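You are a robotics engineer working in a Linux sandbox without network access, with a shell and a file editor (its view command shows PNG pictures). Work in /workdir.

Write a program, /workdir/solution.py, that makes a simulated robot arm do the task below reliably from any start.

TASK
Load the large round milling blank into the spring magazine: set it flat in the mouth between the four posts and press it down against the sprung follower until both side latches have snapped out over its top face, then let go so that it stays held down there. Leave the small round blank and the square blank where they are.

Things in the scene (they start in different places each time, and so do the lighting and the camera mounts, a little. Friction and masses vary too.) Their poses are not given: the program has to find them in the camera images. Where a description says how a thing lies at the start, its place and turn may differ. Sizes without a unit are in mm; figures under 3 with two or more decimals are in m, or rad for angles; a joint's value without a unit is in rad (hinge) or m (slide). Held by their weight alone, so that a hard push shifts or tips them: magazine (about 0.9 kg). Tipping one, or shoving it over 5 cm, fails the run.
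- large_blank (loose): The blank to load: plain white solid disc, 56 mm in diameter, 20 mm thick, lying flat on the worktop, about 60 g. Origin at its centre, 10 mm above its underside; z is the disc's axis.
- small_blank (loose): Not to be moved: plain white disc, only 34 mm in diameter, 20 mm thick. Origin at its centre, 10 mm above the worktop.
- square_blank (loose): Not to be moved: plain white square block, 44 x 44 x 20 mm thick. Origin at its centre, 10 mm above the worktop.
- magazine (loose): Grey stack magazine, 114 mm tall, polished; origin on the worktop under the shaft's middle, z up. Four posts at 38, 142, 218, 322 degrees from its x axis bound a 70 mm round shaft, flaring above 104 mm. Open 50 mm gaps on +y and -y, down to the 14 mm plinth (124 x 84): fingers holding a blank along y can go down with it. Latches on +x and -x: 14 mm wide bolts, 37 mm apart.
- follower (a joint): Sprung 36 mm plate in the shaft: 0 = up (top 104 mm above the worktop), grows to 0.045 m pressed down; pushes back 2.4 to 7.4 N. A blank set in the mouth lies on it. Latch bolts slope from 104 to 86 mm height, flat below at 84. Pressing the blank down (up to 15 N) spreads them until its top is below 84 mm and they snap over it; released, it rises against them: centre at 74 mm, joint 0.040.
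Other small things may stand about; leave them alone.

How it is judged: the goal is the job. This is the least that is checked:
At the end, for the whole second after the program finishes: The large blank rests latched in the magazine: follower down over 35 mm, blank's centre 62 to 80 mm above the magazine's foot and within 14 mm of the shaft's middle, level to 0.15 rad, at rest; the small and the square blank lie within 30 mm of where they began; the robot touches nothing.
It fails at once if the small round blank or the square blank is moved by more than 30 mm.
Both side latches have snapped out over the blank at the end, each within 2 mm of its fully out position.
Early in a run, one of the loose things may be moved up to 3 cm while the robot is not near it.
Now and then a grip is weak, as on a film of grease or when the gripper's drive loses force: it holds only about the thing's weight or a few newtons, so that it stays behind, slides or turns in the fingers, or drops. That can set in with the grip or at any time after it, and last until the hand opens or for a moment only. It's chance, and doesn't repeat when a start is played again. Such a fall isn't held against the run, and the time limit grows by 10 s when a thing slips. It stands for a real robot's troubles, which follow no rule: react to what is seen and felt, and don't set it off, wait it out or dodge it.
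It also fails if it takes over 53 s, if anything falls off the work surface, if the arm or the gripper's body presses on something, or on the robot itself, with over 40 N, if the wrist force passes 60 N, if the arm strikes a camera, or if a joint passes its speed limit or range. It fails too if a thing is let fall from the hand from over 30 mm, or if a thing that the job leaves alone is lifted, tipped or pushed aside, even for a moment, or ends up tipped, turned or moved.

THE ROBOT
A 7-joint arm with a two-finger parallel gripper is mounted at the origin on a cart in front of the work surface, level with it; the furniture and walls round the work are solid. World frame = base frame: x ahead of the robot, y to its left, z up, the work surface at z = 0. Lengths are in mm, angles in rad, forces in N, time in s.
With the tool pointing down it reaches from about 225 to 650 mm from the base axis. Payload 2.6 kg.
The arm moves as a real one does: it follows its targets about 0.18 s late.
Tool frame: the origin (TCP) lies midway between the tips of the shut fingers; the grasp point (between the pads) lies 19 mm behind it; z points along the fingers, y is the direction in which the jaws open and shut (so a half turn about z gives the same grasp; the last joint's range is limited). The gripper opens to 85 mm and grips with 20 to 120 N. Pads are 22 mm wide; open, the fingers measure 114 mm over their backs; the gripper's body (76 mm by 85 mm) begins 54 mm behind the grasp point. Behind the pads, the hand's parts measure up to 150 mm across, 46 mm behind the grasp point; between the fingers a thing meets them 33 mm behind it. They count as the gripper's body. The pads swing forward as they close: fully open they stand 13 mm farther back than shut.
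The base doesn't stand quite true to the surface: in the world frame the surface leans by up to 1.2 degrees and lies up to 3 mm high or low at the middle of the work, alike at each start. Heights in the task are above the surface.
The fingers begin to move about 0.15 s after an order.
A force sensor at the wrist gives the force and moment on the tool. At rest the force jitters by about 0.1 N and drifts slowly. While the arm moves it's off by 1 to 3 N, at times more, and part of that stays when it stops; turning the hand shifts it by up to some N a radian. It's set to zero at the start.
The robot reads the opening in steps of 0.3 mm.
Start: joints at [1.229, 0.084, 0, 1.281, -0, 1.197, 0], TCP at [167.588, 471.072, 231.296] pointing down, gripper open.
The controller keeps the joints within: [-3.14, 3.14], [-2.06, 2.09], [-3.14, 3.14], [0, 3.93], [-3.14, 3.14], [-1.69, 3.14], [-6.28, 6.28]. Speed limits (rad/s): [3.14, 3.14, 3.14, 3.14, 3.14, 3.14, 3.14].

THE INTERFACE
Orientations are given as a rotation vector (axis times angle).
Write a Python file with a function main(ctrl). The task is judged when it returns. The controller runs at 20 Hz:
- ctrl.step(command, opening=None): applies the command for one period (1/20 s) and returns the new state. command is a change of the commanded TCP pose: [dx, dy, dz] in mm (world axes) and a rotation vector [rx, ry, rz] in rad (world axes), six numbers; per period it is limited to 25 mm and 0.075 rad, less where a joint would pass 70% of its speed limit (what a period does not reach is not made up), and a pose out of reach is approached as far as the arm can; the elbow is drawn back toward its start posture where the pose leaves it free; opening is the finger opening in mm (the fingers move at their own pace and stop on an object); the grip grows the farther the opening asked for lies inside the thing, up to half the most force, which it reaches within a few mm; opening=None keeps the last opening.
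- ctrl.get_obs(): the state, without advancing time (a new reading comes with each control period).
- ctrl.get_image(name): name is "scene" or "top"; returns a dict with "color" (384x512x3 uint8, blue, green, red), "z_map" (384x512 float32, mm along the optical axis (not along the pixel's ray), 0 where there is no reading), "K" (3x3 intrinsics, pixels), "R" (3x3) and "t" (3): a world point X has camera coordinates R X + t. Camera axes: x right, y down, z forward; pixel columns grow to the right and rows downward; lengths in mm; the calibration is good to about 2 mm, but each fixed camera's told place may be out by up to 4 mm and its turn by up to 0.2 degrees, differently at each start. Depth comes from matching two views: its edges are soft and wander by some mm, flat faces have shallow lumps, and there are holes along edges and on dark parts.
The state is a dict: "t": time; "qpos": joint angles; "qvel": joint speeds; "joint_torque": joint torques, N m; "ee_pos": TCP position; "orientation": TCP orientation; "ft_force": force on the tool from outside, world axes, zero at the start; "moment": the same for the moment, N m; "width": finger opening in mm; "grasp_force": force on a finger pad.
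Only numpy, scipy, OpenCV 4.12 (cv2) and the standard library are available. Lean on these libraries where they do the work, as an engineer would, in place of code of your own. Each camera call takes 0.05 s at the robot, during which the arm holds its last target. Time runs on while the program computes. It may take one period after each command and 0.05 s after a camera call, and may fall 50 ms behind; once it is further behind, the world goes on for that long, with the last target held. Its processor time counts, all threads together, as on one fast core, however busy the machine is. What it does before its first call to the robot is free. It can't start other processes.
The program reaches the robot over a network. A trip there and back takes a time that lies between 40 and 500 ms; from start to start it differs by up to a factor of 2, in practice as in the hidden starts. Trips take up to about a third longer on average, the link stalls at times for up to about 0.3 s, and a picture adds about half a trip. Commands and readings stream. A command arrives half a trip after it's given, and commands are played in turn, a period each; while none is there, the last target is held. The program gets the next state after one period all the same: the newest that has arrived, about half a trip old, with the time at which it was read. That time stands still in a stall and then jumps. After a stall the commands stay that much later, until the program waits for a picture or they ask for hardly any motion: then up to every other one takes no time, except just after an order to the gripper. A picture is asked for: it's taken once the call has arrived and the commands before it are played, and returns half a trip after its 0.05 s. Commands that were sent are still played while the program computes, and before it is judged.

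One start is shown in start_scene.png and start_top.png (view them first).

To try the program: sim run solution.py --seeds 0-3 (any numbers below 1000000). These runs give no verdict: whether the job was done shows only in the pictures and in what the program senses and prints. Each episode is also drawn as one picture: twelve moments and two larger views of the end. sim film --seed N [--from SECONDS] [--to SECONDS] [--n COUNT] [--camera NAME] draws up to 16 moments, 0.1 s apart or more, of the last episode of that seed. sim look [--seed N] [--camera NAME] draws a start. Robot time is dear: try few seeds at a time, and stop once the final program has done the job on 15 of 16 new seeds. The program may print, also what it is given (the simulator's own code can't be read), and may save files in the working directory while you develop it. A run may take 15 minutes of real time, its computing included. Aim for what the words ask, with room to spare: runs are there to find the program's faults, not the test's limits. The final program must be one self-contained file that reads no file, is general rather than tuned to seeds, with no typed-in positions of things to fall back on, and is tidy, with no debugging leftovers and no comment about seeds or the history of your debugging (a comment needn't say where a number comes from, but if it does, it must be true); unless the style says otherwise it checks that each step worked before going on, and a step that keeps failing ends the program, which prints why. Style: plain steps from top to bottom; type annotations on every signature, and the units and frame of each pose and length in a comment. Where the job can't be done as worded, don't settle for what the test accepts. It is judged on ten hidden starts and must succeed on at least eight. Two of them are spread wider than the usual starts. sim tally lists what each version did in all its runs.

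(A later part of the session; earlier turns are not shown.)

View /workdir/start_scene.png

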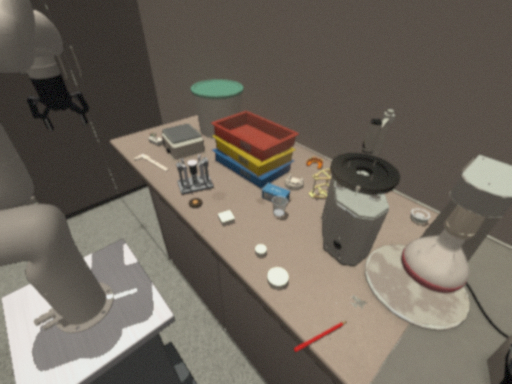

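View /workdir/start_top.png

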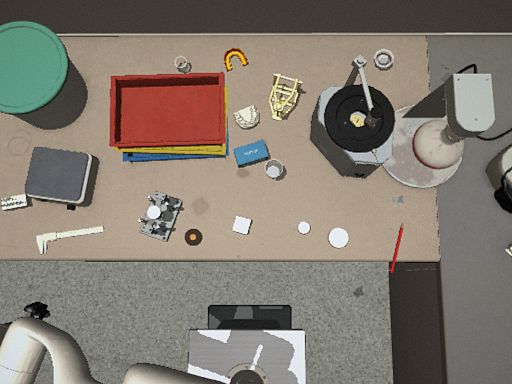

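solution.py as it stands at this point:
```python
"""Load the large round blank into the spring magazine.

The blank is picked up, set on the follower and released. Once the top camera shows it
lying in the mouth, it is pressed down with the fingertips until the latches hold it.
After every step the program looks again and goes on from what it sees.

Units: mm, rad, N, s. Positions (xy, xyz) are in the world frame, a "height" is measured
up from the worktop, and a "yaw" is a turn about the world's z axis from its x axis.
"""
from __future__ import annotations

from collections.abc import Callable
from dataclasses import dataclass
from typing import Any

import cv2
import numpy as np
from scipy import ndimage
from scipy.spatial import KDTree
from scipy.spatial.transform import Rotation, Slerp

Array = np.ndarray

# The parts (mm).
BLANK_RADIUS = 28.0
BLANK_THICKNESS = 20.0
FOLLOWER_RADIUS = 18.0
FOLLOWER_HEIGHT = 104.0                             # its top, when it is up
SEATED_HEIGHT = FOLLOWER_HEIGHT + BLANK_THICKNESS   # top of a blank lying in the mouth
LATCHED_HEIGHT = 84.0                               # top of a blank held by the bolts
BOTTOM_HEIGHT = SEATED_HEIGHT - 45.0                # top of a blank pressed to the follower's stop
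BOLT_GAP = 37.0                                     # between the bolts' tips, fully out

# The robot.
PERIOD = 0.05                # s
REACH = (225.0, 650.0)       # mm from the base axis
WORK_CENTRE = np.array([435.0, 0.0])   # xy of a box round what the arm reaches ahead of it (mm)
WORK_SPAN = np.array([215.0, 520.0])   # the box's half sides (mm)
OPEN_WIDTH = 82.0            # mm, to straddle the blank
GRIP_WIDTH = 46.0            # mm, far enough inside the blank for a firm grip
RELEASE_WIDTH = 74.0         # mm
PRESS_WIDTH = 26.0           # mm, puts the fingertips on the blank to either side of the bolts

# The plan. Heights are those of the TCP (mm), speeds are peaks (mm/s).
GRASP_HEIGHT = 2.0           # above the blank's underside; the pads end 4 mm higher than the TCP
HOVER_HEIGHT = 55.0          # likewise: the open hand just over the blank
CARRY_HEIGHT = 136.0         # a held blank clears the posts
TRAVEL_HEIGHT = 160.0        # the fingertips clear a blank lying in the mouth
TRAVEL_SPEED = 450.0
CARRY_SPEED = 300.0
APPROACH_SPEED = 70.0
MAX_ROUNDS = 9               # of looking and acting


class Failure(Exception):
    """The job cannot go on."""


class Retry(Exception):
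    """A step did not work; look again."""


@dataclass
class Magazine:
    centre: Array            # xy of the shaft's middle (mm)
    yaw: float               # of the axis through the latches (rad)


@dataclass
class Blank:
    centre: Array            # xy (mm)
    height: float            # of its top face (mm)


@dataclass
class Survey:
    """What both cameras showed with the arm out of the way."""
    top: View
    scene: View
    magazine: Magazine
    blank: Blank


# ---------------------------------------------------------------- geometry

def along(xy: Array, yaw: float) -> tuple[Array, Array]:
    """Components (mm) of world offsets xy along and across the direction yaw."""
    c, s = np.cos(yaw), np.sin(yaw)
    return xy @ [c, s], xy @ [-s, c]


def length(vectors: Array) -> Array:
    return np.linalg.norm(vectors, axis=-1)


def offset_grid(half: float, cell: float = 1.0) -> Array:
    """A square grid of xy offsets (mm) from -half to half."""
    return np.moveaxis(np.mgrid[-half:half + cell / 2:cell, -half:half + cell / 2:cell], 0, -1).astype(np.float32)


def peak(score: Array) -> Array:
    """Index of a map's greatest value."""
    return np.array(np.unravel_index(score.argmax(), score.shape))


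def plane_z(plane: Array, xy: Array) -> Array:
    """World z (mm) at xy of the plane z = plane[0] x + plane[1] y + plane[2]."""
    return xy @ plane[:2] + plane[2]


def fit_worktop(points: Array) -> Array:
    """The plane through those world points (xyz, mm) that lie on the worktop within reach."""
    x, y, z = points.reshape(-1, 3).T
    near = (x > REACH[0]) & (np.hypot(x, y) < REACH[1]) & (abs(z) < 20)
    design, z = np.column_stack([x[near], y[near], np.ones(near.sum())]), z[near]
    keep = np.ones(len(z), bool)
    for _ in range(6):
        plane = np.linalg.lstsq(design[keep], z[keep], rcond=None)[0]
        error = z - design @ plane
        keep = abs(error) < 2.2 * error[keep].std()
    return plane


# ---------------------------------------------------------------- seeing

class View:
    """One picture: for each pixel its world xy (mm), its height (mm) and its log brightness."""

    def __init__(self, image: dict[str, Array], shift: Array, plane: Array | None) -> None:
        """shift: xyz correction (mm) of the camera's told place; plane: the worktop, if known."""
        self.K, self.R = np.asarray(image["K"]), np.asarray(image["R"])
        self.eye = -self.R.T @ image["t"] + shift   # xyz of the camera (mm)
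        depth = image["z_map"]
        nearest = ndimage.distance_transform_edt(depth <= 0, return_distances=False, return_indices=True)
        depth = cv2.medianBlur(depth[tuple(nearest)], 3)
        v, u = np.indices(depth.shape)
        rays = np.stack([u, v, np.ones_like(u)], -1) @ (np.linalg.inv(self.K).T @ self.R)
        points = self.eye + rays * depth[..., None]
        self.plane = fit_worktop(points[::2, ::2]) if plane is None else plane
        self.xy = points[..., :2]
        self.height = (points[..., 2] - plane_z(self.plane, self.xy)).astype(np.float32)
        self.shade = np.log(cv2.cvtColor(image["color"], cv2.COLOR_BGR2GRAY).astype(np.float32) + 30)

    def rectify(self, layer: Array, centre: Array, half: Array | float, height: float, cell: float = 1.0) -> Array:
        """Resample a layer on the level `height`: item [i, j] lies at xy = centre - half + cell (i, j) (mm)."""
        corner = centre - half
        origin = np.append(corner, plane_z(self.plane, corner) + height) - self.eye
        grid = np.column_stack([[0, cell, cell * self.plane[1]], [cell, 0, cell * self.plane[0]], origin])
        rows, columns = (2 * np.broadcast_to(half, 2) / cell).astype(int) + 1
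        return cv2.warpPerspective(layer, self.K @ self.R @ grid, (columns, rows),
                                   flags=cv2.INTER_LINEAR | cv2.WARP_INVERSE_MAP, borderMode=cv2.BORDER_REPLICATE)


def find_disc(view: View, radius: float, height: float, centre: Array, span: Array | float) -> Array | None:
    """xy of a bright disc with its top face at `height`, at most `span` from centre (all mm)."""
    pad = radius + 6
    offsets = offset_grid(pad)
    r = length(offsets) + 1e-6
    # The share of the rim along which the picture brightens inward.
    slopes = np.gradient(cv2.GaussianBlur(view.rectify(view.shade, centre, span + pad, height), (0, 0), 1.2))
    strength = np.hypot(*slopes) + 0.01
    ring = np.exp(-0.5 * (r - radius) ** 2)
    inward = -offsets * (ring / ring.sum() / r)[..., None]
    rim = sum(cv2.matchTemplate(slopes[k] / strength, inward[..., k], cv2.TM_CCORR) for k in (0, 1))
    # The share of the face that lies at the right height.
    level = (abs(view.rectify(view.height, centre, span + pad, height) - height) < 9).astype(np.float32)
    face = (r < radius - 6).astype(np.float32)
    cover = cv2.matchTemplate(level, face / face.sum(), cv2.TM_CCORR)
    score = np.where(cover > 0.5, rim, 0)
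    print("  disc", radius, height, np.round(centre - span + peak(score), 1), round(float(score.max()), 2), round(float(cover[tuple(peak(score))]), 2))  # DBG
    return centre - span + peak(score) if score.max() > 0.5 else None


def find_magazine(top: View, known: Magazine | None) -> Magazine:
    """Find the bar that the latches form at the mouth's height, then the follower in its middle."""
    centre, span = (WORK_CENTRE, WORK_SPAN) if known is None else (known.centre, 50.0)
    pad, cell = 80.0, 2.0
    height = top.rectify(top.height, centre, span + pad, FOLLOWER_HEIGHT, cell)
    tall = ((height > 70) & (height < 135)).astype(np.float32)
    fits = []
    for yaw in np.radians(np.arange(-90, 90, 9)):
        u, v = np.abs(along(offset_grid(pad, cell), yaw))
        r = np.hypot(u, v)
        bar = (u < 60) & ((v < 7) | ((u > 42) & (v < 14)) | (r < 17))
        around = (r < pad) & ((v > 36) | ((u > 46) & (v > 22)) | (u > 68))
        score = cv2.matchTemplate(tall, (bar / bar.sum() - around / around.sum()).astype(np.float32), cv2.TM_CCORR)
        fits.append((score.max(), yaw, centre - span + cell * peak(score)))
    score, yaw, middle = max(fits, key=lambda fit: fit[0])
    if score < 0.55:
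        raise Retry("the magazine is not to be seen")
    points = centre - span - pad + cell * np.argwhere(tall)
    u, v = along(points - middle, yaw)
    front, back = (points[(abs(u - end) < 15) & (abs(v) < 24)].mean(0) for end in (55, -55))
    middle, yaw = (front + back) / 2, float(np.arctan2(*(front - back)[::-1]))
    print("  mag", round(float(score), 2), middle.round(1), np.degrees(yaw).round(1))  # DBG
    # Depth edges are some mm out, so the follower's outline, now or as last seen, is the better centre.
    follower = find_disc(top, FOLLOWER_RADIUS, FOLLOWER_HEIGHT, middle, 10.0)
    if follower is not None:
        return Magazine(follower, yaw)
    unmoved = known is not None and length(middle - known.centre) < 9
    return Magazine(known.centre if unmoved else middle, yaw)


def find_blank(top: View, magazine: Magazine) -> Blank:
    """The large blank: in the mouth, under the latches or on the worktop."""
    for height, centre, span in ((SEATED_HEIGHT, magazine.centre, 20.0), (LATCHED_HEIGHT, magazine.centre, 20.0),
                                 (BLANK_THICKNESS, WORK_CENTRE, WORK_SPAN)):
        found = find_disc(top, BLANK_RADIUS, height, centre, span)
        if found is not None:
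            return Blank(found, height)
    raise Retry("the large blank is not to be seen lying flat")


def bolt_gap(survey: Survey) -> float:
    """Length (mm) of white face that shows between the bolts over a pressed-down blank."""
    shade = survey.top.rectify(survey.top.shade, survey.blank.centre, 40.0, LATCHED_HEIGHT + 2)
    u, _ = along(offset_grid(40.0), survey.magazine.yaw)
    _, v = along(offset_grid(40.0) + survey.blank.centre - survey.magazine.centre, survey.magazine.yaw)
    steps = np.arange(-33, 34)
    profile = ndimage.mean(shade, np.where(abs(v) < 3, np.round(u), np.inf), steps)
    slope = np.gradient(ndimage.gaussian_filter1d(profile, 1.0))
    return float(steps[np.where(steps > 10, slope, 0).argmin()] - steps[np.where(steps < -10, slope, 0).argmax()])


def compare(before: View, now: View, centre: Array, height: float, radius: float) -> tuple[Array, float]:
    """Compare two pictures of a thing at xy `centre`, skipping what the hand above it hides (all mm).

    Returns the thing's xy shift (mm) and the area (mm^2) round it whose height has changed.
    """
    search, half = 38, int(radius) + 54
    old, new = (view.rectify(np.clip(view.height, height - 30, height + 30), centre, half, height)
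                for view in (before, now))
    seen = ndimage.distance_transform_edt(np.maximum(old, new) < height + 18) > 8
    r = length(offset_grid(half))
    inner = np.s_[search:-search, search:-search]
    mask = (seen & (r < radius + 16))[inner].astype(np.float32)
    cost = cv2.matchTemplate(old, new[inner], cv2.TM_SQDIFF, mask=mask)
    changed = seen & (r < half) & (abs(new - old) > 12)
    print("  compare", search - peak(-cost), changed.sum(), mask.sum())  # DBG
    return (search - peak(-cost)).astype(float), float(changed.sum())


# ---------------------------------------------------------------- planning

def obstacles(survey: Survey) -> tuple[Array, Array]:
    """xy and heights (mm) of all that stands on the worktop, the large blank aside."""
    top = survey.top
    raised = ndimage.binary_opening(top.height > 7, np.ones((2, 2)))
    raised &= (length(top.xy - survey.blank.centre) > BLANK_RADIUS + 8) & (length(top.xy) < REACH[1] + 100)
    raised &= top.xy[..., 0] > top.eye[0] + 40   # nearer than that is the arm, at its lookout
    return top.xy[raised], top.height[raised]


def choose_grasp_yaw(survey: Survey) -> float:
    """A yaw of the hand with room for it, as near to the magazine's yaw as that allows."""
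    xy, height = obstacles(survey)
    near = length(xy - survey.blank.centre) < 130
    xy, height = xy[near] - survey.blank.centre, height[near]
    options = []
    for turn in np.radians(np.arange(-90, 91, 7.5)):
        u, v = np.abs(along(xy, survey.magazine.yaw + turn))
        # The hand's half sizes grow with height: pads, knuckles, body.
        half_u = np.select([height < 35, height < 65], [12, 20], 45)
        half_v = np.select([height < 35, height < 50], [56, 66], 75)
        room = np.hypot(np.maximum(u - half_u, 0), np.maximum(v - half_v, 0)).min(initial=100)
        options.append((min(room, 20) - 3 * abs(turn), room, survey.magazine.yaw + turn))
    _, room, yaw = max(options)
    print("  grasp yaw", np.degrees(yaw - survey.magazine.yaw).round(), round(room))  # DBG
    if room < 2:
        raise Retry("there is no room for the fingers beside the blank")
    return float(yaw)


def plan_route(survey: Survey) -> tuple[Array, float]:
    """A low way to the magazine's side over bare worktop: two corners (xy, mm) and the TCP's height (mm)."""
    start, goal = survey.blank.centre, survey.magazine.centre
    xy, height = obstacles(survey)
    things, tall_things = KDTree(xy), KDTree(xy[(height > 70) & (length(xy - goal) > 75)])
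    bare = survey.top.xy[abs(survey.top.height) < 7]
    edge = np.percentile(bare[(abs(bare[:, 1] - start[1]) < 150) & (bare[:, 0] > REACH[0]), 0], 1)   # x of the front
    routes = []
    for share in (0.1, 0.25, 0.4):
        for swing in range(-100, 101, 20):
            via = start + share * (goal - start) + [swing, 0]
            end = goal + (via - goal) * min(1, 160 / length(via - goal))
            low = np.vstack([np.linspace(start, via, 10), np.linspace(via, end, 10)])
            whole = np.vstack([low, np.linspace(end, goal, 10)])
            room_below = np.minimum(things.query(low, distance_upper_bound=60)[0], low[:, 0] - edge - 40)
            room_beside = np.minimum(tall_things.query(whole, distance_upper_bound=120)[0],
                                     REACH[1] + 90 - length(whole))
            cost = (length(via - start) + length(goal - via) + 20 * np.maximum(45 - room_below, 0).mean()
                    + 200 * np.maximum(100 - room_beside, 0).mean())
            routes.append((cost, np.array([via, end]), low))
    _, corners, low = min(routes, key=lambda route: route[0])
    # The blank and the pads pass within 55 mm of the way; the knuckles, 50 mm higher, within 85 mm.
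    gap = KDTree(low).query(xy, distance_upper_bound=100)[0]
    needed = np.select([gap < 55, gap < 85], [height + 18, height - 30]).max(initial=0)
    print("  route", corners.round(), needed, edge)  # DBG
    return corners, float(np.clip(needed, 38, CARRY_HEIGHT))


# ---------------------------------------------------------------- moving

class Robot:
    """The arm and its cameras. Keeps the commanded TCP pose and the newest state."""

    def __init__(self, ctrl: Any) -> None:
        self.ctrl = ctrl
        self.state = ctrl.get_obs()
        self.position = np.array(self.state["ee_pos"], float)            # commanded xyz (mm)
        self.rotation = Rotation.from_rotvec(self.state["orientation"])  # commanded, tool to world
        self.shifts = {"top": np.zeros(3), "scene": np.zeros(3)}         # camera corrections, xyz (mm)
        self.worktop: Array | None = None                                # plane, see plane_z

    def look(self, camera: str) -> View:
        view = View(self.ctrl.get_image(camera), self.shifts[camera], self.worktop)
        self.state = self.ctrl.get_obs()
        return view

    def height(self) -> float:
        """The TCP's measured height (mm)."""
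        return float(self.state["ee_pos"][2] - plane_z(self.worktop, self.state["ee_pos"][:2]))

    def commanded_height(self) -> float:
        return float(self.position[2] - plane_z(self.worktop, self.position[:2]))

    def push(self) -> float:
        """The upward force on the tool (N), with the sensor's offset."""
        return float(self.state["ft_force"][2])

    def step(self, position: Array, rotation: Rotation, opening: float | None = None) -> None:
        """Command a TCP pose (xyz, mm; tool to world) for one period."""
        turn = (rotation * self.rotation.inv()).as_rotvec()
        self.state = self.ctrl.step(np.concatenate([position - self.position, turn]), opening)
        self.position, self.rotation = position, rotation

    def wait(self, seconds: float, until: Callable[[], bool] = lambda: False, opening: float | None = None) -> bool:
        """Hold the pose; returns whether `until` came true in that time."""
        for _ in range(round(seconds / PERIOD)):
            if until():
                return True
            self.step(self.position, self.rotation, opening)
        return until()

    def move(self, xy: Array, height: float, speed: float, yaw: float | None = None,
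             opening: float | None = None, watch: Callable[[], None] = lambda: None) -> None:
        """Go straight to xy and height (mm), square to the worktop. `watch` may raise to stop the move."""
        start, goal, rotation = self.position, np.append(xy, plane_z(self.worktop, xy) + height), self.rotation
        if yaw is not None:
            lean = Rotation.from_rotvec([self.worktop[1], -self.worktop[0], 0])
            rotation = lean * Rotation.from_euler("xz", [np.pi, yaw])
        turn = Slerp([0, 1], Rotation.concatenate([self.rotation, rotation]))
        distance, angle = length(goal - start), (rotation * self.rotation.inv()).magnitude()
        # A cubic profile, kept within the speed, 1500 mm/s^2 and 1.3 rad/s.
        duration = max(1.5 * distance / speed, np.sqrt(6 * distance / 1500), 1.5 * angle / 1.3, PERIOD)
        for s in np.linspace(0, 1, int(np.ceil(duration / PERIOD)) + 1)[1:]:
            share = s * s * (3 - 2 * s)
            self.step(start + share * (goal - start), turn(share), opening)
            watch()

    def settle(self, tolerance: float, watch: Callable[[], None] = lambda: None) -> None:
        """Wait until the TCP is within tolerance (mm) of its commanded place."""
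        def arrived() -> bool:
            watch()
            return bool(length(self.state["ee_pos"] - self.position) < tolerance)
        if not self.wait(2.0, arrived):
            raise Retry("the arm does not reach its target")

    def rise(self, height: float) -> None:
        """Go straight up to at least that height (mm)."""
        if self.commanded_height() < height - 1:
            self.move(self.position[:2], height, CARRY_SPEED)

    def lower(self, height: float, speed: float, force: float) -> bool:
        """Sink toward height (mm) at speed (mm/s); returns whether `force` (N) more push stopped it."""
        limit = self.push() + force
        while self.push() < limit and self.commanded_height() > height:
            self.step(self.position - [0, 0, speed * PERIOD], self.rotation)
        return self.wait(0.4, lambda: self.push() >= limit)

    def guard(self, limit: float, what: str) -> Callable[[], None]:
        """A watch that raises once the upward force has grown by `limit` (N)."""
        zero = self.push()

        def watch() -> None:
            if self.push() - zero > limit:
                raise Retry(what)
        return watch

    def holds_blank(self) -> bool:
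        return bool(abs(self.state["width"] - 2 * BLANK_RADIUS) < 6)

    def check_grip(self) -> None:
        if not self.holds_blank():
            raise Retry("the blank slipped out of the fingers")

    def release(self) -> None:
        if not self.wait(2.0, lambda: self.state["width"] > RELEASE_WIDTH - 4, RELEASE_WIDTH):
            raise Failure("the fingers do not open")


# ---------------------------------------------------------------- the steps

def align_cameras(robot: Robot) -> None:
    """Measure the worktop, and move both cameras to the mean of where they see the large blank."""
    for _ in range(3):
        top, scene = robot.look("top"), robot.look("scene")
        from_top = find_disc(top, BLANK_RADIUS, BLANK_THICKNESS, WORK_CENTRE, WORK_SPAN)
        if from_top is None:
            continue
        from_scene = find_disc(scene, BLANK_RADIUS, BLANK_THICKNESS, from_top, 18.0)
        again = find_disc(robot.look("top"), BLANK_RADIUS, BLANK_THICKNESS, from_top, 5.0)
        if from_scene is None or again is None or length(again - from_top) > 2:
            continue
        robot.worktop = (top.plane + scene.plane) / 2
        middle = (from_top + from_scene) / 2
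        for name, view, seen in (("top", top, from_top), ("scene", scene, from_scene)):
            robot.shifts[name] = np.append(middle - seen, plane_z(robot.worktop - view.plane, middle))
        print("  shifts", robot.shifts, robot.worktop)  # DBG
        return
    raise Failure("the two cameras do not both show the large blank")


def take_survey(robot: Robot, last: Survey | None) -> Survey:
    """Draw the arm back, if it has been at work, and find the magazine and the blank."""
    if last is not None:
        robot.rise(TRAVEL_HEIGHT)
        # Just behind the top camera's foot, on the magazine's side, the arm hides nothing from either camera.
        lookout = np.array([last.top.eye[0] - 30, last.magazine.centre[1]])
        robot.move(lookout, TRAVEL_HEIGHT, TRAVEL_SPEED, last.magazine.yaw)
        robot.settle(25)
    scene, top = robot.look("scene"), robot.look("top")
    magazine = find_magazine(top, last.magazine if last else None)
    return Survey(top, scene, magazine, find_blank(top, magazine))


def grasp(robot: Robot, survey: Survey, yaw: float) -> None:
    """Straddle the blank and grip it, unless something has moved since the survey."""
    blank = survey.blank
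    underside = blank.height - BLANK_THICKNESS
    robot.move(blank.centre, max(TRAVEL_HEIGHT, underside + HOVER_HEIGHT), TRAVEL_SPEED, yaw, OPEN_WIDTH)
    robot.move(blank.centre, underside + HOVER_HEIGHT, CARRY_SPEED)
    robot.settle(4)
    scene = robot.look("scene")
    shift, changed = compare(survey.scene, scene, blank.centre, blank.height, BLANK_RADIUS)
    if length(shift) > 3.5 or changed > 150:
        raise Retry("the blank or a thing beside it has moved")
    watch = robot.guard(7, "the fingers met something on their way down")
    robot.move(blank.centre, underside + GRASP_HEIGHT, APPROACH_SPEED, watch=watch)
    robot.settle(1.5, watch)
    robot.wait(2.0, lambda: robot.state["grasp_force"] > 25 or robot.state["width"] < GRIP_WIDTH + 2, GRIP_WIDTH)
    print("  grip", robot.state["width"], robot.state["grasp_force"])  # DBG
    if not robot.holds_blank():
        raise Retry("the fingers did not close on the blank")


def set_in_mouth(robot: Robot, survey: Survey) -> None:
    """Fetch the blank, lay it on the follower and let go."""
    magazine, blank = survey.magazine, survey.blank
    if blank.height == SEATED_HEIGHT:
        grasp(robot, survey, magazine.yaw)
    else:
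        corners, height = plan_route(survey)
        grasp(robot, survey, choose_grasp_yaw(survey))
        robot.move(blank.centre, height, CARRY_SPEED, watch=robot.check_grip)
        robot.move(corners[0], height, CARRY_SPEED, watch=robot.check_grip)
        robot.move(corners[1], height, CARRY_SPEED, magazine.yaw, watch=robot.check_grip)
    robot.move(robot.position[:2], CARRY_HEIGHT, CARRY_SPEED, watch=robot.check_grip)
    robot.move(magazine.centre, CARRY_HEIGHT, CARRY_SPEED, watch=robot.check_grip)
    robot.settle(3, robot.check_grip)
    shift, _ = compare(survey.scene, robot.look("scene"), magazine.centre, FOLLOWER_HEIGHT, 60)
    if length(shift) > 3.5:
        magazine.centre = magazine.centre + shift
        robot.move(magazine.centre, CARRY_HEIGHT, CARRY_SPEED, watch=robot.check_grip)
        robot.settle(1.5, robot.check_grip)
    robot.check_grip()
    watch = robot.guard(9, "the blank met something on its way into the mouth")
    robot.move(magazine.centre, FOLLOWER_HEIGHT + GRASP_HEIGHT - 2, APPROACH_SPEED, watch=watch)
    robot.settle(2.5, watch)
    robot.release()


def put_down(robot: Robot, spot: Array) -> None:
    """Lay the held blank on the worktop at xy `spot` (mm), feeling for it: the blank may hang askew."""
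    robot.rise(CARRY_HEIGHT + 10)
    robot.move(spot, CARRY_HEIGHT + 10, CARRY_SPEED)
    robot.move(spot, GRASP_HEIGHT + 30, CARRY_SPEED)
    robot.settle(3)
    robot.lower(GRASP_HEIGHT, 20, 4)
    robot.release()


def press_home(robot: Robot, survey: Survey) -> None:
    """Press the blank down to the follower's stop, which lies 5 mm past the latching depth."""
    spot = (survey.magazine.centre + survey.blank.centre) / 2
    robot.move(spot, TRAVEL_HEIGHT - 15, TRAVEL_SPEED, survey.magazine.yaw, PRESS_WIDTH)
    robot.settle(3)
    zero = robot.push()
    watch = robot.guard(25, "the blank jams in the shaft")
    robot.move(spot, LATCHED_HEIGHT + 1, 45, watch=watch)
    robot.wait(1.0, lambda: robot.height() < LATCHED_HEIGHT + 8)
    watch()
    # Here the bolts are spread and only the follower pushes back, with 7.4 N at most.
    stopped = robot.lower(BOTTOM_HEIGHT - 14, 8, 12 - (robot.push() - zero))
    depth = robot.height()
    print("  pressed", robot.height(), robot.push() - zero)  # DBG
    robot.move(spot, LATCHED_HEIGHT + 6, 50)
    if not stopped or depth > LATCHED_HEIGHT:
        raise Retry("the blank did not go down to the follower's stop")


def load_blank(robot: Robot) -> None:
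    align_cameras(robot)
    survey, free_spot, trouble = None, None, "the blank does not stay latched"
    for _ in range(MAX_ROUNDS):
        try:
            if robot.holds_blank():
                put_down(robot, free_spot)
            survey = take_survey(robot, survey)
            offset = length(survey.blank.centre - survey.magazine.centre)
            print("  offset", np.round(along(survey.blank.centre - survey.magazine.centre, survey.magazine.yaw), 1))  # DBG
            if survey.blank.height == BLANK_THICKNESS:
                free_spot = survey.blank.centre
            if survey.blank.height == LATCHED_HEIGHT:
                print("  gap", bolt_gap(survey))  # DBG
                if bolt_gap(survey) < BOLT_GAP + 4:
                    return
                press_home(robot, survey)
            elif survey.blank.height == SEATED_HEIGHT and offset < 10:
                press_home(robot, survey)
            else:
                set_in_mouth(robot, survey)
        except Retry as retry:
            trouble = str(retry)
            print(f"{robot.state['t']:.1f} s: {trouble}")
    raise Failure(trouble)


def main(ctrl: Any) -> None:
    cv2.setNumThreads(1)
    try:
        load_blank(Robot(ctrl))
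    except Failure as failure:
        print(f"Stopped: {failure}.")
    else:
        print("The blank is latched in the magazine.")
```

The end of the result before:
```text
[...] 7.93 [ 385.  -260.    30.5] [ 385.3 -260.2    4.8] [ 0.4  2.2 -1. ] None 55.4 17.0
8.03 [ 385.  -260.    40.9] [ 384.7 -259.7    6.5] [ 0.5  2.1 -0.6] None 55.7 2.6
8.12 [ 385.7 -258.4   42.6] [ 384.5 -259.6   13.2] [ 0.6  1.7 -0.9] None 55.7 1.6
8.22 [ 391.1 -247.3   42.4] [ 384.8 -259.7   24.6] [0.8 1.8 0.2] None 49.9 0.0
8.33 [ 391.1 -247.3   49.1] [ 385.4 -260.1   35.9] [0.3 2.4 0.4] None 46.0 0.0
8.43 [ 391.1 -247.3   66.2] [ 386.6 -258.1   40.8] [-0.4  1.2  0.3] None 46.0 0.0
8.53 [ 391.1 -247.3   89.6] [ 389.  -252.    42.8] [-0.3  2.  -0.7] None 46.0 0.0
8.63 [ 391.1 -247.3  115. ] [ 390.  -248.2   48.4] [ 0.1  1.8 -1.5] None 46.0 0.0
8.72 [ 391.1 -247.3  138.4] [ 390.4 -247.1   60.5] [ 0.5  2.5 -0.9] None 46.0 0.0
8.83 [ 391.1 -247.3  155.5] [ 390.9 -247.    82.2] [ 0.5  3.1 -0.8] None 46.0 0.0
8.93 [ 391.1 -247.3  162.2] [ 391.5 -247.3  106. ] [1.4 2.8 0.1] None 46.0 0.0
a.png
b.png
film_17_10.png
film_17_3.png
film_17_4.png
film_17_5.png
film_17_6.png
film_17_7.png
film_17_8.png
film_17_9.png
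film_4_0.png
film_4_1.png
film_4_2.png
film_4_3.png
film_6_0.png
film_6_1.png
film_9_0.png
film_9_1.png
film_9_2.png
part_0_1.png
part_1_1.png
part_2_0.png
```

```bash
cd /workdir; cp solution.py v_b.py; cat > e2.py <<'E'
exec(open('ed.py').read())
head=s[:s.index('# ---------------------------------------------------------------- planning')]
s=head
rep("from scipy.spatial.transform import Rotation, Slerp","from scipy.spatial.transform import Rotation")
rep("from collections.abc import Callable","from collections import Counter\nfrom collections.abc import Callable")
rep('''up from the worktop, and a "yaw" is a turn about the world's z axis from its x axis.
''','''up from the worktop, and a "yaw" is a turn about the world's z axis from its x axis.
The hand's yaw is that of the tool's x axis (the jaws close across it); its "tilt" leans
it about the jaws' axis, toward that yaw.
''')
rep('''PRESS_WIDTH = 26.0           # mm, puts the fingertips on the blank to either side of the bolts
''','''PRESS_WIDTH = 26.0           # mm, puts the fingertips on the blank to either side of the bolts
FIRM_GRIP = 20.0             # N on a pad; a sound grip gives about 60
# The open hand in slices: from this far behind the TCP on, its half sizes along tool x and y (mm).
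HAND_SLICES = ((0, 12, 56), (35, 20, 66), (50, 20, 75), (68, 40, 45), (150, 47, 47))
''')
rep("MAX_ROUNDS = 9               # of looking and acting","MAX_TRIES = 4                # of each step")
rep('''    centre: Array            # xy (mm)
    height: float            # of its top face (mm)
''','''    centre: Array            # xy (mm)
    height: float            # of its top face, or of where that would be if it were turned level (mm)
    lean: float = 0.0        # from level (rad)
    dip: float = 0.0         # yaw along which it leans (rad)
    stray: bool = False      # lies flat neither on the worktop nor in the magazine
''')
func('find_blank','''
def find_blank(top: View, magazine: Magazine) -> Blank | None:
    """The large blank, if it lies flat in the mouth, under the latches or on the worktop."""
    for height, centre, span in ((SEATED_HEIGHT, magazine.centre, 20.0), (LATCHED_HEIGHT, magazine.centre, 20.0),
                                 (BLANK_THICKNESS, WORK_CENTRE, WORK_SPAN)):
        found = find_disc(top, BLANK_RADIUS, height, centre, span)
        if found is not None:
            return Blank(found, height)
    return None


def find_stray_blank(top: View, first: Survey) -> Blank:
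    """A dropped blank that leans or stands on its rim: the largest white thing that is new since `first`."""
    was_blank = length(first.top.xy - first.blank.centre) < BLANK_RADIUS + 8
    white = np.percentile(first.top.shade[was_blank], 75)
    new = (top.height - np.where(was_blank, 0, first.top.height) > 8) & (top.shade > white - 0.4)
    new &= (top.height < CARRY_HEIGHT + 30) & within_work(top)
    labels, count = ndimage.label(ndimage.binary_opening(new, np.ones((3, 3))))
    sizes = np.bincount(labels.ravel())[1:]
    if count == 0 or sizes.max() < 50:
        raise Retry("the large blank is not to be seen")
    blob = labels == sizes.argmax() + 1
    # Depth is soft at the outline, so the heights come from the inside.
    inside = ndimage.binary_erosion(blob, iterations=2 if sizes.max() > 200 else 1)
    level = float(np.median(top.height[inside]))
    outline = np.argwhere(top.rectify(blob.astype(np.float32), top.xy[inside].mean(0), 50.0, level) > 0.5)
    middle, sides, angle = cv2.minAreaRect(outline.astype(np.float32))
    centre = top.xy[inside].mean(0) - 50 + middle
    print("  stray", sizes.max(), centre, level, sides, angle)  # DBG
    if min(sides) < 34:
        dip = np.radians(angle + (0 if sides[0] < sides[1] else 90))
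        return Blank(centre, level - 0.9 * BLANK_RADIUS + BLANK_THICKNESS / 2, np.pi / 2, float(dip), True)
    design = np.column_stack([top.xy[inside] - centre, np.ones(inside.sum())])
    *slope, height = np.linalg.lstsq(design, top.height[inside], rcond=None)[0]
    lean, dip = np.arctan(np.hypot(*slope)), np.arctan2(slope[1], slope[0])
    return Blank(centre, max(float(height), BLANK_THICKNESS), float(lean), float(dip), True)
''')
rep('''def find_disc(''','''def within_work(top: View) -> Array:
    """The top view's pixels that show the work: ahead of the drawn-back arm and not far beyond its reach."""
    return (top.xy[..., 0] > top.eye[0] + 40) & (length(top.xy) < REACH[1] + 100)


def find_disc(''')
rep('''def length(vectors: Array) -> Array:
''','''def length(vectors: Array) -> Array:
    """Length of each vector along the last axis."""
''')
s+='''# ---------------------------------------------------------------- planning

class Surroundings:
    """All that stands on the worktop besides the large blank, as points with xy and height (mm)."""

    def __init__(self, survey: Survey) -> None:
        top, self.survey = survey.top, survey
        raised = ndimage.binary_opening(top.height > 7, np.ones((2, 2))) & within_work(top)
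        raised &= length(top.xy - survey.blank.centre) > BLANK_RADIUS + 11
        self.xy, self.height = top.xy[raised], top.height[raised]
        self.things = KDTree(self.xy)
        self.walls = KDTree(self.xy[self.height > SEATED_HEIGHT])   # too tall to pass over
        bare = top.xy[(abs(top.height) < 7) & (top.xy[..., 0] > REACH[0])]
        self.edge = np.percentile(bare[abs(bare[:, 1] - survey.blank.centre[1]) < 150, 0], 1)   # its x (mm)

    def room_below(self, xy: Array) -> Array:
        """How far (mm) it is from each xy to the nearest thing, or to 30 mm from the worktop's front edge."""
        return np.minimum(self.things.query(xy, distance_upper_bound=100)[0], xy[:, 0] - self.edge - 30)

    def room_beside(self, xy: Array) -> Array:
        """How far (mm) it is from each xy to the nearest wall; the limit of reach counts as 90 mm from one."""
        return np.minimum(self.walls.query(xy, distance_upper_bound=120)[0], REACH[1] + 90 - length(xy))

    def passing_height(self, way: Array) -> float:
        """The TCP height (mm) at which the hand and a held blank clear what stands along `way` (xy, mm)."""
        gap = KDTree(way).query(self.xy, distance_upper_bound=100)[0]
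        near = gap < 85
        gap, height = gap[near], self.height[near]
        no_wall = self.walls.query(self.xy[near], distance_upper_bound=25)[0] > 20
        # The blank and the pads pass within 55 mm of the way; the knuckles, 50 mm higher, within 85 mm.
        needed = np.where(gap < 55, height + 18, height - 30)[no_wall].max(initial=0)
        return float(np.clip(needed, 38, CARRY_HEIGHT))

    def grasp_attitude(self) -> tuple[float, float]:
        """Yaw and tilt (rad) with room for the hand; upright and in line with the magazine where possible."""
        blank, magazine = self.survey.blank, self.survey.magazine
        above_tcp = self.height - (blank.height - BLANK_THICKNESS + GRASP_HEIGHT)
        near = (length(self.xy - blank.centre) < 170) & (above_tcp > 0)
        offsets, above_tcp = self.xy[near] - blank.centre, above_tcp[near]
        turns = np.radians(np.arange(-90, 91, 7.5))
        if blank.lean > 0.25:   # only its level diameter can be gripped
            turns = (blank.dip - magazine.yaw + np.pi / 2) % np.pi - np.pi / 2 + np.radians([-10, 0, 10])
        options = []
        for turn in turns:
            u, v = along(offsets, magazine.yaw + turn)
            for tilt in (0.0, -0.15, 0.15, -0.3, 0.3):
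                # Coming straight down, each slice of the hand passes all that stands higher than it ends up.
                room = min(np.hypot(np.maximum(abs(u - (behind - 10) * np.sin(tilt)) - half_x, 0),
                                    np.maximum(abs(v) - half_y, 0))[above_tcp > behind - 12].min(initial=100)
                           for behind, half_x, half_y in HAND_SLICES)
                options.append((min(room, 20) - 3 * abs(turn) - 25 * abs(tilt), room, magazine.yaw + turn, tilt))
        _, room, yaw, tilt = max(option for option in options if option[1] > 2 or option[0] < -99) \\
            if any(option[1] > 2 for option in options) else (0, 0, 0, 0)
        print("  grasp yaw", np.degrees(yaw - magazine.yaw).round(), tilt, round(room))  # DBG
        return float(yaw), tilt

    def route(self) -> tuple[Array, float]:
        """A low way to the magazine's side over bare worktop: two corners (xy, mm) and the TCP's height (mm)."""
        start, goal = self.survey.blank.centre, self.survey.magazine.centre
        routes = []
        for share in (0.1, 0.25, 0.4):
            for swing in range(-100, 101, 20):
                via = start + share * (goal - start) + [swing, 0]
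                end = goal + (via - goal) * min(1, 160 / length(via - goal))
                low = np.vstack([np.linspace(start, via, 10), np.linspace(via, end, 10)])
                whole = np.vstack([low, np.linspace(end, goal, 10)])
                cost = (length(via - start) + length(goal - via)
                        + 20 * np.maximum(45 - self.room_below(low), 0).mean()
                        + 100 * np.maximum(100 - self.room_beside(whole), 0).mean())
                routes.append((cost, np.array([via, end]), low))
        _, corners, low = min(routes, key=lambda route: route[0])
        print("  route", corners.round().ravel(), self.passing_height(low))  # DBG
        return corners, self.passing_height(low)

    def free_spot(self, near: Array) -> Array:
        """xy (mm) of bare worktop close to `near`, with room for the open hand."""
        spots = near + offset_grid(200, 10).reshape(-1, 2)
        lack = (np.maximum(70 - self.room_below(spots), 0) + np.maximum(110 - self.room_beside(spots), 0)
                + np.maximum(140 - length(spots - self.survey.magazine.centre), 0))
        return spots[np.argmin(length(spots - near) + 20 * lack)]


# ---------------------------------------------------------------- moving

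def nothing() -> None:
    """The default watch on a move."""


class Robot:
    """The arm and its cameras. Keeps the commanded place of the hand and the newest state."""

    def __init__(self, ctrl: Any) -> None:
        self.ctrl = ctrl
        self.state = ctrl.get_obs()
        self.shifts = {"top": np.zeros(3), "scene": np.zeros(3)}         # camera corrections, xyz (mm)
        self.worktop: Array | None = None                                # a plane, see plane_z
        self.position = np.array(self.state["ee_pos"], float)            # commanded TCP, xyz (mm)
        self.rotation = Rotation.from_rotvec(self.state["orientation"])  # commanded TCP, tool to world
        x_axis = self.rotation.apply([1, 0, 0])
        # The same pose in the planner's terms: xy and height (mm), yaw and tilt (rad).
        self.xy, self.height = self.position[:2], self.position[2]
        self.yaw, self.tilt = np.arctan2(x_axis[1], x_axis[0]), 0.0

    def look(self, camera: str) -> View:
        view = View(self.ctrl.get_image(camera), self.shifts[camera], self.worktop)
        self.state = self.ctrl.get_obs()
        return view

    def measured_height(self) -> float:
        """Height of the TCP as last read (mm)."""
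        return float(self.state["ee_pos"][2] - plane_z(self.worktop, self.state["ee_pos"][:2]))

    def push(self) -> float:
        """The upward force on the tool (N), with the sensor's offset."""
        return float(self.state["ft_force"][2])

    def step(self, opening: float | None = None) -> None:
        """Command the hand's place, and its opening (mm), for one period."""
        slope = Rotation.from_rotvec([self.worktop[1], -self.worktop[0], 0])
        rotation = slope * Rotation.from_euler("xyz", [np.pi, self.tilt, self.yaw])
        # A tilted hand pivots about the pads' contact, 10 mm behind the TCP, and rises to keep their corners clear.
        contact = np.append(self.xy, plane_z(self.worktop, self.xy) + self.height + 10 + 10 * abs(self.tilt))
        position = contact + rotation.apply([0, 0, 10])
        turn = (rotation * self.rotation.inv()).as_rotvec()
        self.state = self.ctrl.step(np.concatenate([position - self.position, turn]), opening)
        self.position, self.rotation = position, rotation

    def wait(self, seconds: float, until: Callable[[], bool], opening: float | None = None) -> bool:
        """Hold the pose until `until` comes true; returns whether it did so in time."""
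        for _ in range(round(seconds / PERIOD)):
            if until():
                return True
            self.step(opening)
        return until()

    def move(self, xy: Array, height: float, speed: float, yaw: float | None = None, tilt: float | None = None,
             opening: float | None = None, watch: Callable[[], None] = nothing) -> None:
        """Go straight to xy and height (mm), turning to yaw and tilt (rad). `watch` may raise to stop the move."""
        start = np.array([*self.xy, self.height, self.yaw, self.tilt])
        change = np.array([*xy, height, self.yaw if yaw is None else yaw, self.tilt if tilt is None else tilt]) - start
        distance, angle = length(change[:3]), length(change[3:])
        # A cubic profile, kept within the speed, 1500 mm/s^2 and 1.2 rad/s.
        duration = max(1.5 * distance / speed, np.sqrt(6 * distance / 1500), 1.5 * angle / 1.2, PERIOD)
        for s in np.linspace(0, 1, int(np.ceil(duration / PERIOD)) + 1)[1:]:
            place = start + s * s * (3 - 2 * s) * change
            self.xy, (self.height, self.yaw, self.tilt) = place[:2], place[2:]
            self.step(opening)
            watch()

    def settle(self, tolerance: float, watch: Callable[[], None] = nothing) -> None:
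        """Wait until the TCP is within tolerance (mm) of its commanded place."""
        def arrived() -> bool:
            watch()
            return bool(length(self.state["ee_pos"] - self.position) < tolerance)

        if not self.wait(2.0, arrived):
            raise Retry("the arm does not reach its target")

    def rise(self, height: float) -> None:
        """Go straight up to at least that height (mm)."""
        if self.height < height - 1:
            self.move(self.xy, height, CARRY_SPEED)

    def sink(self, height: float, speed: float, limit: float) -> bool:
        """Sink toward height (mm) at speed (mm/s); returns whether the push reached `limit` (N) and stopped it."""
        while self.push() < limit and self.height > height:
            self.height -= speed * PERIOD
            self.step()
        return self.wait(0.5, lambda: self.push() >= limit)

    def guard(self, extra: float, trouble: str) -> Callable[[], None]:
        """A watch that raises once the upward force has grown by `extra` (N)."""
        limit = self.push() + extra

        def watch() -> None:
            if self.push() > limit:
                raise Retry(trouble)

        return watch

    def holds_blank(self) -> bool:
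        return bool(abs(self.state["width"] - 2 * BLANK_RADIUS) < 6)

    def grips_firmly(self) -> bool:
        return self.holds_blank() and self.state["grasp_force"] > FIRM_GRIP

    def check_held(self) -> None:
        if not self.holds_blank():
            raise Retry("the blank slipped out of the fingers")

    def check_firm(self) -> None:
        self.check_held()
        if not self.grips_firmly():
            raise Retry("the grip has gone weak")

    def release(self) -> None:
        if not self.wait(2.0, lambda: self.state["width"] > RELEASE_WIDTH - 4, RELEASE_WIDTH):
            raise Failure("the fingers do not open")


# ---------------------------------------------------------------- the steps

def align_cameras(robot: Robot) -> None:
    """Measure the worktop, and shift both cameras to the mean of where they see the large blank."""
    for _ in range(MAX_TRIES):
        top, scene, top_again = robot.look("top"), robot.look("scene"), robot.look("top")
        from_top = find_disc(top, BLANK_RADIUS, BLANK_THICKNESS, WORK_CENTRE, WORK_SPAN)
        if from_top is None:
            continue
        from_scene = find_disc(scene, BLANK_RADIUS, BLANK_THICKNESS, from_top, 18.0)
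        again = find_disc(top_again, BLANK_RADIUS, BLANK_THICKNESS, from_top, 5.0)
        if from_scene is None or again is None or length(again - from_top) > 2:
            continue   # not seen, or moved between the pictures
        middle = (from_top + from_scene) / 2
        robot.worktop = (top.plane + scene.plane) / 2
        robot.height = robot.measured_height()
        for name, view, seen in (("top", top, from_top), ("scene", scene, from_scene)):
            robot.shifts[name] = np.append(middle - seen, plane_z(robot.worktop - view.plane, middle))
        print("  shift", robot.shifts["top"].round(1))  # DBG
        return
    raise Failure("the cameras do not both show the large blank on the worktop")


def take_survey(robot: Robot, earlier: list[Survey]) -> Survey:
    """Draw the arm back, if it has been at work, and find the magazine and the blank."""
    known = earlier[-1].magazine if earlier else None
    if earlier:
        # Just behind the top camera's foot, on the magazine's side, the arm hides nothing from either camera.
        lookout = np.array([earlier[-1].top.eye[0] - 30, known.centre[1]])
        robot.rise(TRAVEL_HEIGHT)
        robot.move(lookout, TRAVEL_HEIGHT, TRAVEL_SPEED, known.yaw, 0.0)
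        robot.settle(25)
    scene, top = robot.look("scene"), robot.look("top")
    magazine = find_magazine(top, known)
    blank = find_blank(top, magazine)
    if blank is None and not earlier:
        raise Retry("the large blank is not to be seen")
    return Survey(top, scene, magazine, blank or find_stray_blank(top, earlier[0]))


def grasp(robot: Robot, survey: Survey, yaw: float, tilt: float) -> None:
    """Grip the blank at that yaw and tilt (rad) and lift it just clear of its support."""
    blank = survey.blank
    underside = blank.height - BLANK_THICKNESS
    hover = underside + HOVER_HEIGHT
    robot.move(blank.centre, max(TRAVEL_HEIGHT, hover), TRAVEL_SPEED, yaw, tilt, OPEN_WIDTH)
    robot.move(blank.centre, hover, CARRY_SPEED)
    robot.settle(4)

    if not blank.stray and blank.height == BLANK_THICKNESS:
        shift, changed = compare(survey.scene, robot.look("scene"), blank.centre, blank.height, BLANK_RADIUS)
        if length(shift) > 3.5 or changed > 150:
            raise Retry("the blank or a thing beside it has moved")

    watch = robot.guard(7, "the fingers met something on their way down")
    robot.move(blank.centre, underside + GRASP_HEIGHT, APPROACH_SPEED, watch=watch)
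    robot.settle(1.5, watch)
    robot.wait(1.3, lambda: robot.grips_firmly() or robot.state["width"] < GRIP_WIDTH + 2, GRIP_WIDTH)
    try:
        robot.check_firm()
        robot.move(blank.centre, underside + GRASP_HEIGHT + 8, APPROACH_SPEED, watch=robot.check_firm)
        robot.settle(4, robot.check_firm)
    except Retry:
        if robot.holds_blank():
            robot.move(blank.centre, underside + GRASP_HEIGHT, APPROACH_SPEED)
            robot.settle(2.5)
        robot.release()
        raise


def put_down(robot: Robot, survey: Survey, topple: bool = False) -> None:
    """Lay the held blank on bare worktop, feeling for it, as the blank may hang askew.

    A blank that is held on edge (`topple`) is leant past its balance first, so that it falls flat.
    """
    surroundings = Surroundings(survey)
    spot = surroundings.free_spot(robot.xy)
    robot.rise(surroundings.passing_height(np.linspace(robot.xy, spot, 20)))
    robot.move(spot, robot.height, CARRY_SPEED, watch=robot.check_held)
    tilt = robot.tilt - np.copysign(0.55, np.cos(robot.yaw)) if topple else None   # toward the robot
    robot.move(spot, GRASP_HEIGHT + 24, CARRY_SPEED, tilt=tilt, watch=robot.check_held)
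    robot.settle(3, robot.check_held)
    robot.sink(GRASP_HEIGHT, 20, robot.push() + 4)
    robot.release()


def fetch(robot: Robot, survey: Survey) -> None:
    """Pick the blank up from the worktop and carry it, low, to the magazine's side."""
    surroundings = Surroundings(survey)
    yaw, tilt = surroundings.grasp_attitude()
    (via, end), height = surroundings.route()
    grasp(robot, survey, yaw, tilt)
    robot.move(robot.xy, height, CARRY_SPEED, watch=robot.check_firm)
    robot.move(via, height, CARRY_SPEED, watch=robot.check_firm)
    robot.move(end, height, CARRY_SPEED, watch=robot.check_firm)


def set_in_mouth(robot: Robot, survey: Survey) -> None:
    """Lay the held blank on the follower and let go."""
    magazine = survey.magazine
    robot.move(robot.xy, CARRY_HEIGHT, CARRY_SPEED, watch=robot.check_held)
    robot.move(magazine.centre, CARRY_HEIGHT, CARRY_SPEED, magazine.yaw, watch=robot.check_held)
    robot.settle(3, robot.check_held)

    if survey.blank.height < LATCHED_HEIGHT:   # else the blank was part of the magazine's picture
        shift, _ = compare(survey.scene, robot.look("scene"), magazine.centre, FOLLOWER_HEIGHT, 60)
        if length(shift) > 3.5:
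            magazine.centre = magazine.centre + shift
            robot.move(magazine.centre, CARRY_HEIGHT, CARRY_SPEED, watch=robot.check_held)
            robot.settle(1.5, robot.check_held)

    watch = robot.guard(9, "the blank met something on its way into the mouth")
    robot.move(magazine.centre, FOLLOWER_HEIGHT + GRASP_HEIGHT - 2, APPROACH_SPEED, watch=watch)
    robot.settle(2.5, watch)
    robot.release()


def press_home(robot: Robot, survey: Survey) -> None:
    """Press the blank down to the follower's stop, which lies 5 mm past the latching depth."""
    spot = (survey.magazine.centre + survey.blank.centre) / 2
    robot.move(spot, SEATED_HEIGHT + 20, TRAVEL_SPEED, survey.magazine.yaw, 0.0, PRESS_WIDTH)
    robot.settle(3)
    zero, watch = robot.push(), robot.guard(25, "the blank jams in the shaft")
    robot.move(spot, LATCHED_HEIGHT + 1, 45, watch=watch)
    robot.wait(1.0, lambda: robot.measured_height() < LATCHED_HEIGHT + 8)
    # The bolts are spread by now, and the follower's spring gives 7.4 N at most: 12 N is the stop.
    stopped = robot.sink(BOTTOM_HEIGHT - 14, 8, zero + 12)
    depth = robot.measured_height()
    print("  pressed", round(depth, 1), robot.push() - zero)  # DBG
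    robot.move(spot, LATCHED_HEIGHT + 6, 50)
    if not stopped or depth > BOTTOM_HEIGHT + 9:
        raise Retry("the blank did not go down to the follower's stop")


def load_blank(robot: Robot) -> None:
    """Look, take the step that the blank's place calls for, and look again, until it is latched."""
    align_cameras(robot)
    surveys: list[Survey] = []
    tries: Counter[str] = Counter()

    def count(event: str) -> None:
        tries[event] += 1
        if tries[event] > MAX_TRIES:
            raise Failure(f"{event}, {tries[event]} times")

    while True:
        try:
            if robot.holds_blank():
                put_down(robot, surveys[-1])
            survey = take_survey(robot, surveys)
            surveys.append(survey)
            blank, magazine = survey.blank, survey.magazine
            offset = length(blank.centre - magazine.centre)
            latched = not blank.stray and blank.height == LATCHED_HEIGHT
            print("  state", blank, np.round(along(blank.centre - magazine.centre, magazine.yaw), 1), bolt_gap(survey) if latched else "")  # DBG

            if latched and bolt_gap(survey) < BOLT_GAP + 4:
                return
            if latched or (not blank.stray and offset < 10):
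                count("the blank lay in the magazine unlatched")
                press_home(robot, survey)
            elif offset < 40 and blank.height > LATCHED_HEIGHT:
                count("the blank lay askew in the mouth")
                grasp(robot, survey, magazine.yaw, 0.0)
                set_in_mouth(robot, survey)
            elif blank.stray:
                count("the blank did not lie flat")
                grasp(robot, survey, *Surroundings(survey).grasp_attitude())
                put_down(robot, survey, topple=blank.lean > 1.0)
            else:
                count("the blank still lay on the worktop")
                fetch(robot, survey)
                set_in_mouth(robot, survey)
        except Retry as trouble:
            print(f"{robot.state['t']:.1f} s: {trouble}")
            count(str(trouble))


def main(ctrl: Any) -> None:
    cv2.setNumThreads(1)
    try:
        load_blank(Robot(ctrl))
    except Failure as failure:
        print(f"Stopped: {failure}.")
    else:
        print("The blank is latched in the magazine.")
'''
rep('''                options.append((min(room, 20) - 3 * abs(turn) - 25 * abs(tilt), room, magazine.yaw + turn, tilt))
        _, room, yaw, tilt = max(option for option in options if option[1] > 2 or option[0] < -99) \\
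            if any(option[1] > 2 for option in options) else (0, 0, 0, 0)
''','''                if room > 2:
                    options.append((min(room, 20) - 3 * abs(turn) - 25 * abs(tilt), magazine.yaw + turn, tilt))
        if not options:
            raise Retry("there is no room for the hand at the blank")
        _, yaw, tilt = max(options)
''')
rep('''tilt, round(room))  # DBG''','''tilt, round(_))  # DBG''')
open('solution.py','w').write(s)
E
python3 e2.py
cat > off.py <<'E'
import pickle,glob,numpy as np,cv2,solution as S,time,io,contextlib
cv2.setNumThreads(1)
for f in sorted(glob.glob('data/r_*.pkl')):
    log,ims=pickle.load(open(f,'rb'))
    tops=[im for n,o,im in ims if n=='top'][2:4]
    for im in tops:
        with contextlib.redirect_stdout(io.StringIO()):
            v=S.View(im,np.zeros(3),None);m=S.find_magazine(v,None);b=S.find_blank(v,m)
        if b.height!=20: continue
        print(f,b.centre,m.centre.round())
        t=time.process_time();s=S.Surroundings(S.Survey(v,v,m,b));s.grasp_attitude();s.route();t1=time.process_time();print('  spot',s.free_spot(b.centre),round(t1-t,2),round(time.process_time()-t1,2))
E
OMP_NUM_THREADS=1 python3 off.py
```

```text
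data/r_0fa9cbcc.pkl [488.  -8.] [454. 187.]
  grasp yaw 0.0 0.0 20
  route [480.  41. 480.  41.] 38.0
  spot [488.  -8.] 0.03 0.0
data/r_0fa9cbcc.pkl [467.  -9.] [454. 188.]
  grasp yaw 0.0 0.0 20
  route [466.  11. 465.  28.] 38.0
  spot [467.  -9.] 0.03 0.0
data/r_2a57833a.pkl [ 453. -139.] [507. 261.]
  grasp yaw 0.0 0.0 20
  route [414.  21. 449. 111.] 44.59380340576172
  spot [ 453. -139.] 0.03 0.0
data/r_2bc85537.pkl [554. -56.] [528. 181.]
  grasp yaw 0.0 0.0 20
  route [551. -32. 545.  22.] 39.817726135253906
  spot [554. -56.] 0.04 0.0
data/r_341bcade.pkl [517. -81.] [485. 319.]
  grasp yaw -22.0 0.0 19
  route [434. -41. 463. 161.] 39.79539489746094
  spot [517. -91.] 0.03 0.0
data/r_3ebf3d0a.pkl [ 534. -220.] [448. 211.]
  grasp yaw -7.0 -0.15 16
  route [560. -48. 511.  64.] 41.88825225830078
  spot [ 504. -180.] 0.05 0.0
data/r_3ebf3d0a.pkl [ 552. -234.] [448. 211.]
  grasp yaw -22.0 -0.3 11
  route [410. -56. 426.  53.] 42.795265197753906
  spot [ 502. -184.] 0.05 0.0
data/r_6e3b112c.pkl [ 383. -260.] [458. 228.]
  grasp yaw 0.0 0.0 20
  route [433. -65. 444.  69.] 39.498573303222656
  spot [ 443. -260.] 0.03 0.0
data/r_6e3b112c.pkl [ 375. -245.] [457. 229.]
  grasp yaw 0.0 0.0 20
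  route [ 436. -126.  448.   69.] 39.95479965209961
  spot [ 445. -245.] 0.03 0.0
data/r_74e03a64.pkl [ 407. -139.] [515. 110.]
  grasp yaw 0.0 0.0 20
  route [470. -39. 470. -39.] 38.0
  spot [ 457. -129.] 0.03 0.0
data/r_95204026.pkl [ 394. -246.] [468. 244.]
  grasp yaw 0.0 0.0 20
  route [504. -50. 487.  85.] 38.0
  spot [ 444. -226.] 0.03 0.0
data/r_95204026.pkl [ 411. -241.] [468. 245.]
  grasp yaw 0.0 0.0 20
  route [514. -47. 493.  87.] 38.0
  spot [ 451. -221.] 0.03 0.0
data/r_9eb93b0e.pkl [ 606. -130.] [456.  97.]
  grasp yaw -68.0 0.0 16
  route [508. -73. 503. -56.] 55.82391357421875
  spot [ 466. -250.] 0.05 0.0
data/r_9eb93b0e.pkl [ 593. -110.] [456.  97.]
  grasp yaw 68.0 0.0 15
  route [499. -89. 492. -59.] 58.28376770019531
  spot [ 473. -250.] 0.05 0.0
data/r_f20a5e24.pkl [ 579. -110.] [476. 219.]
  grasp yaw 53.0 0.0 17
  route [569. -77. 524.  66.] 38.0
  spot [ 579. -100.] 0.05 0.0
data/r_fe74cdac.pkl [ 484. -110.] [513. 253.]
  grasp yaw 0.0 0.0 20
  route [491. -19. 501.  93.] 38.0
  spot [ 484. -110.] 0.03 0.0
```

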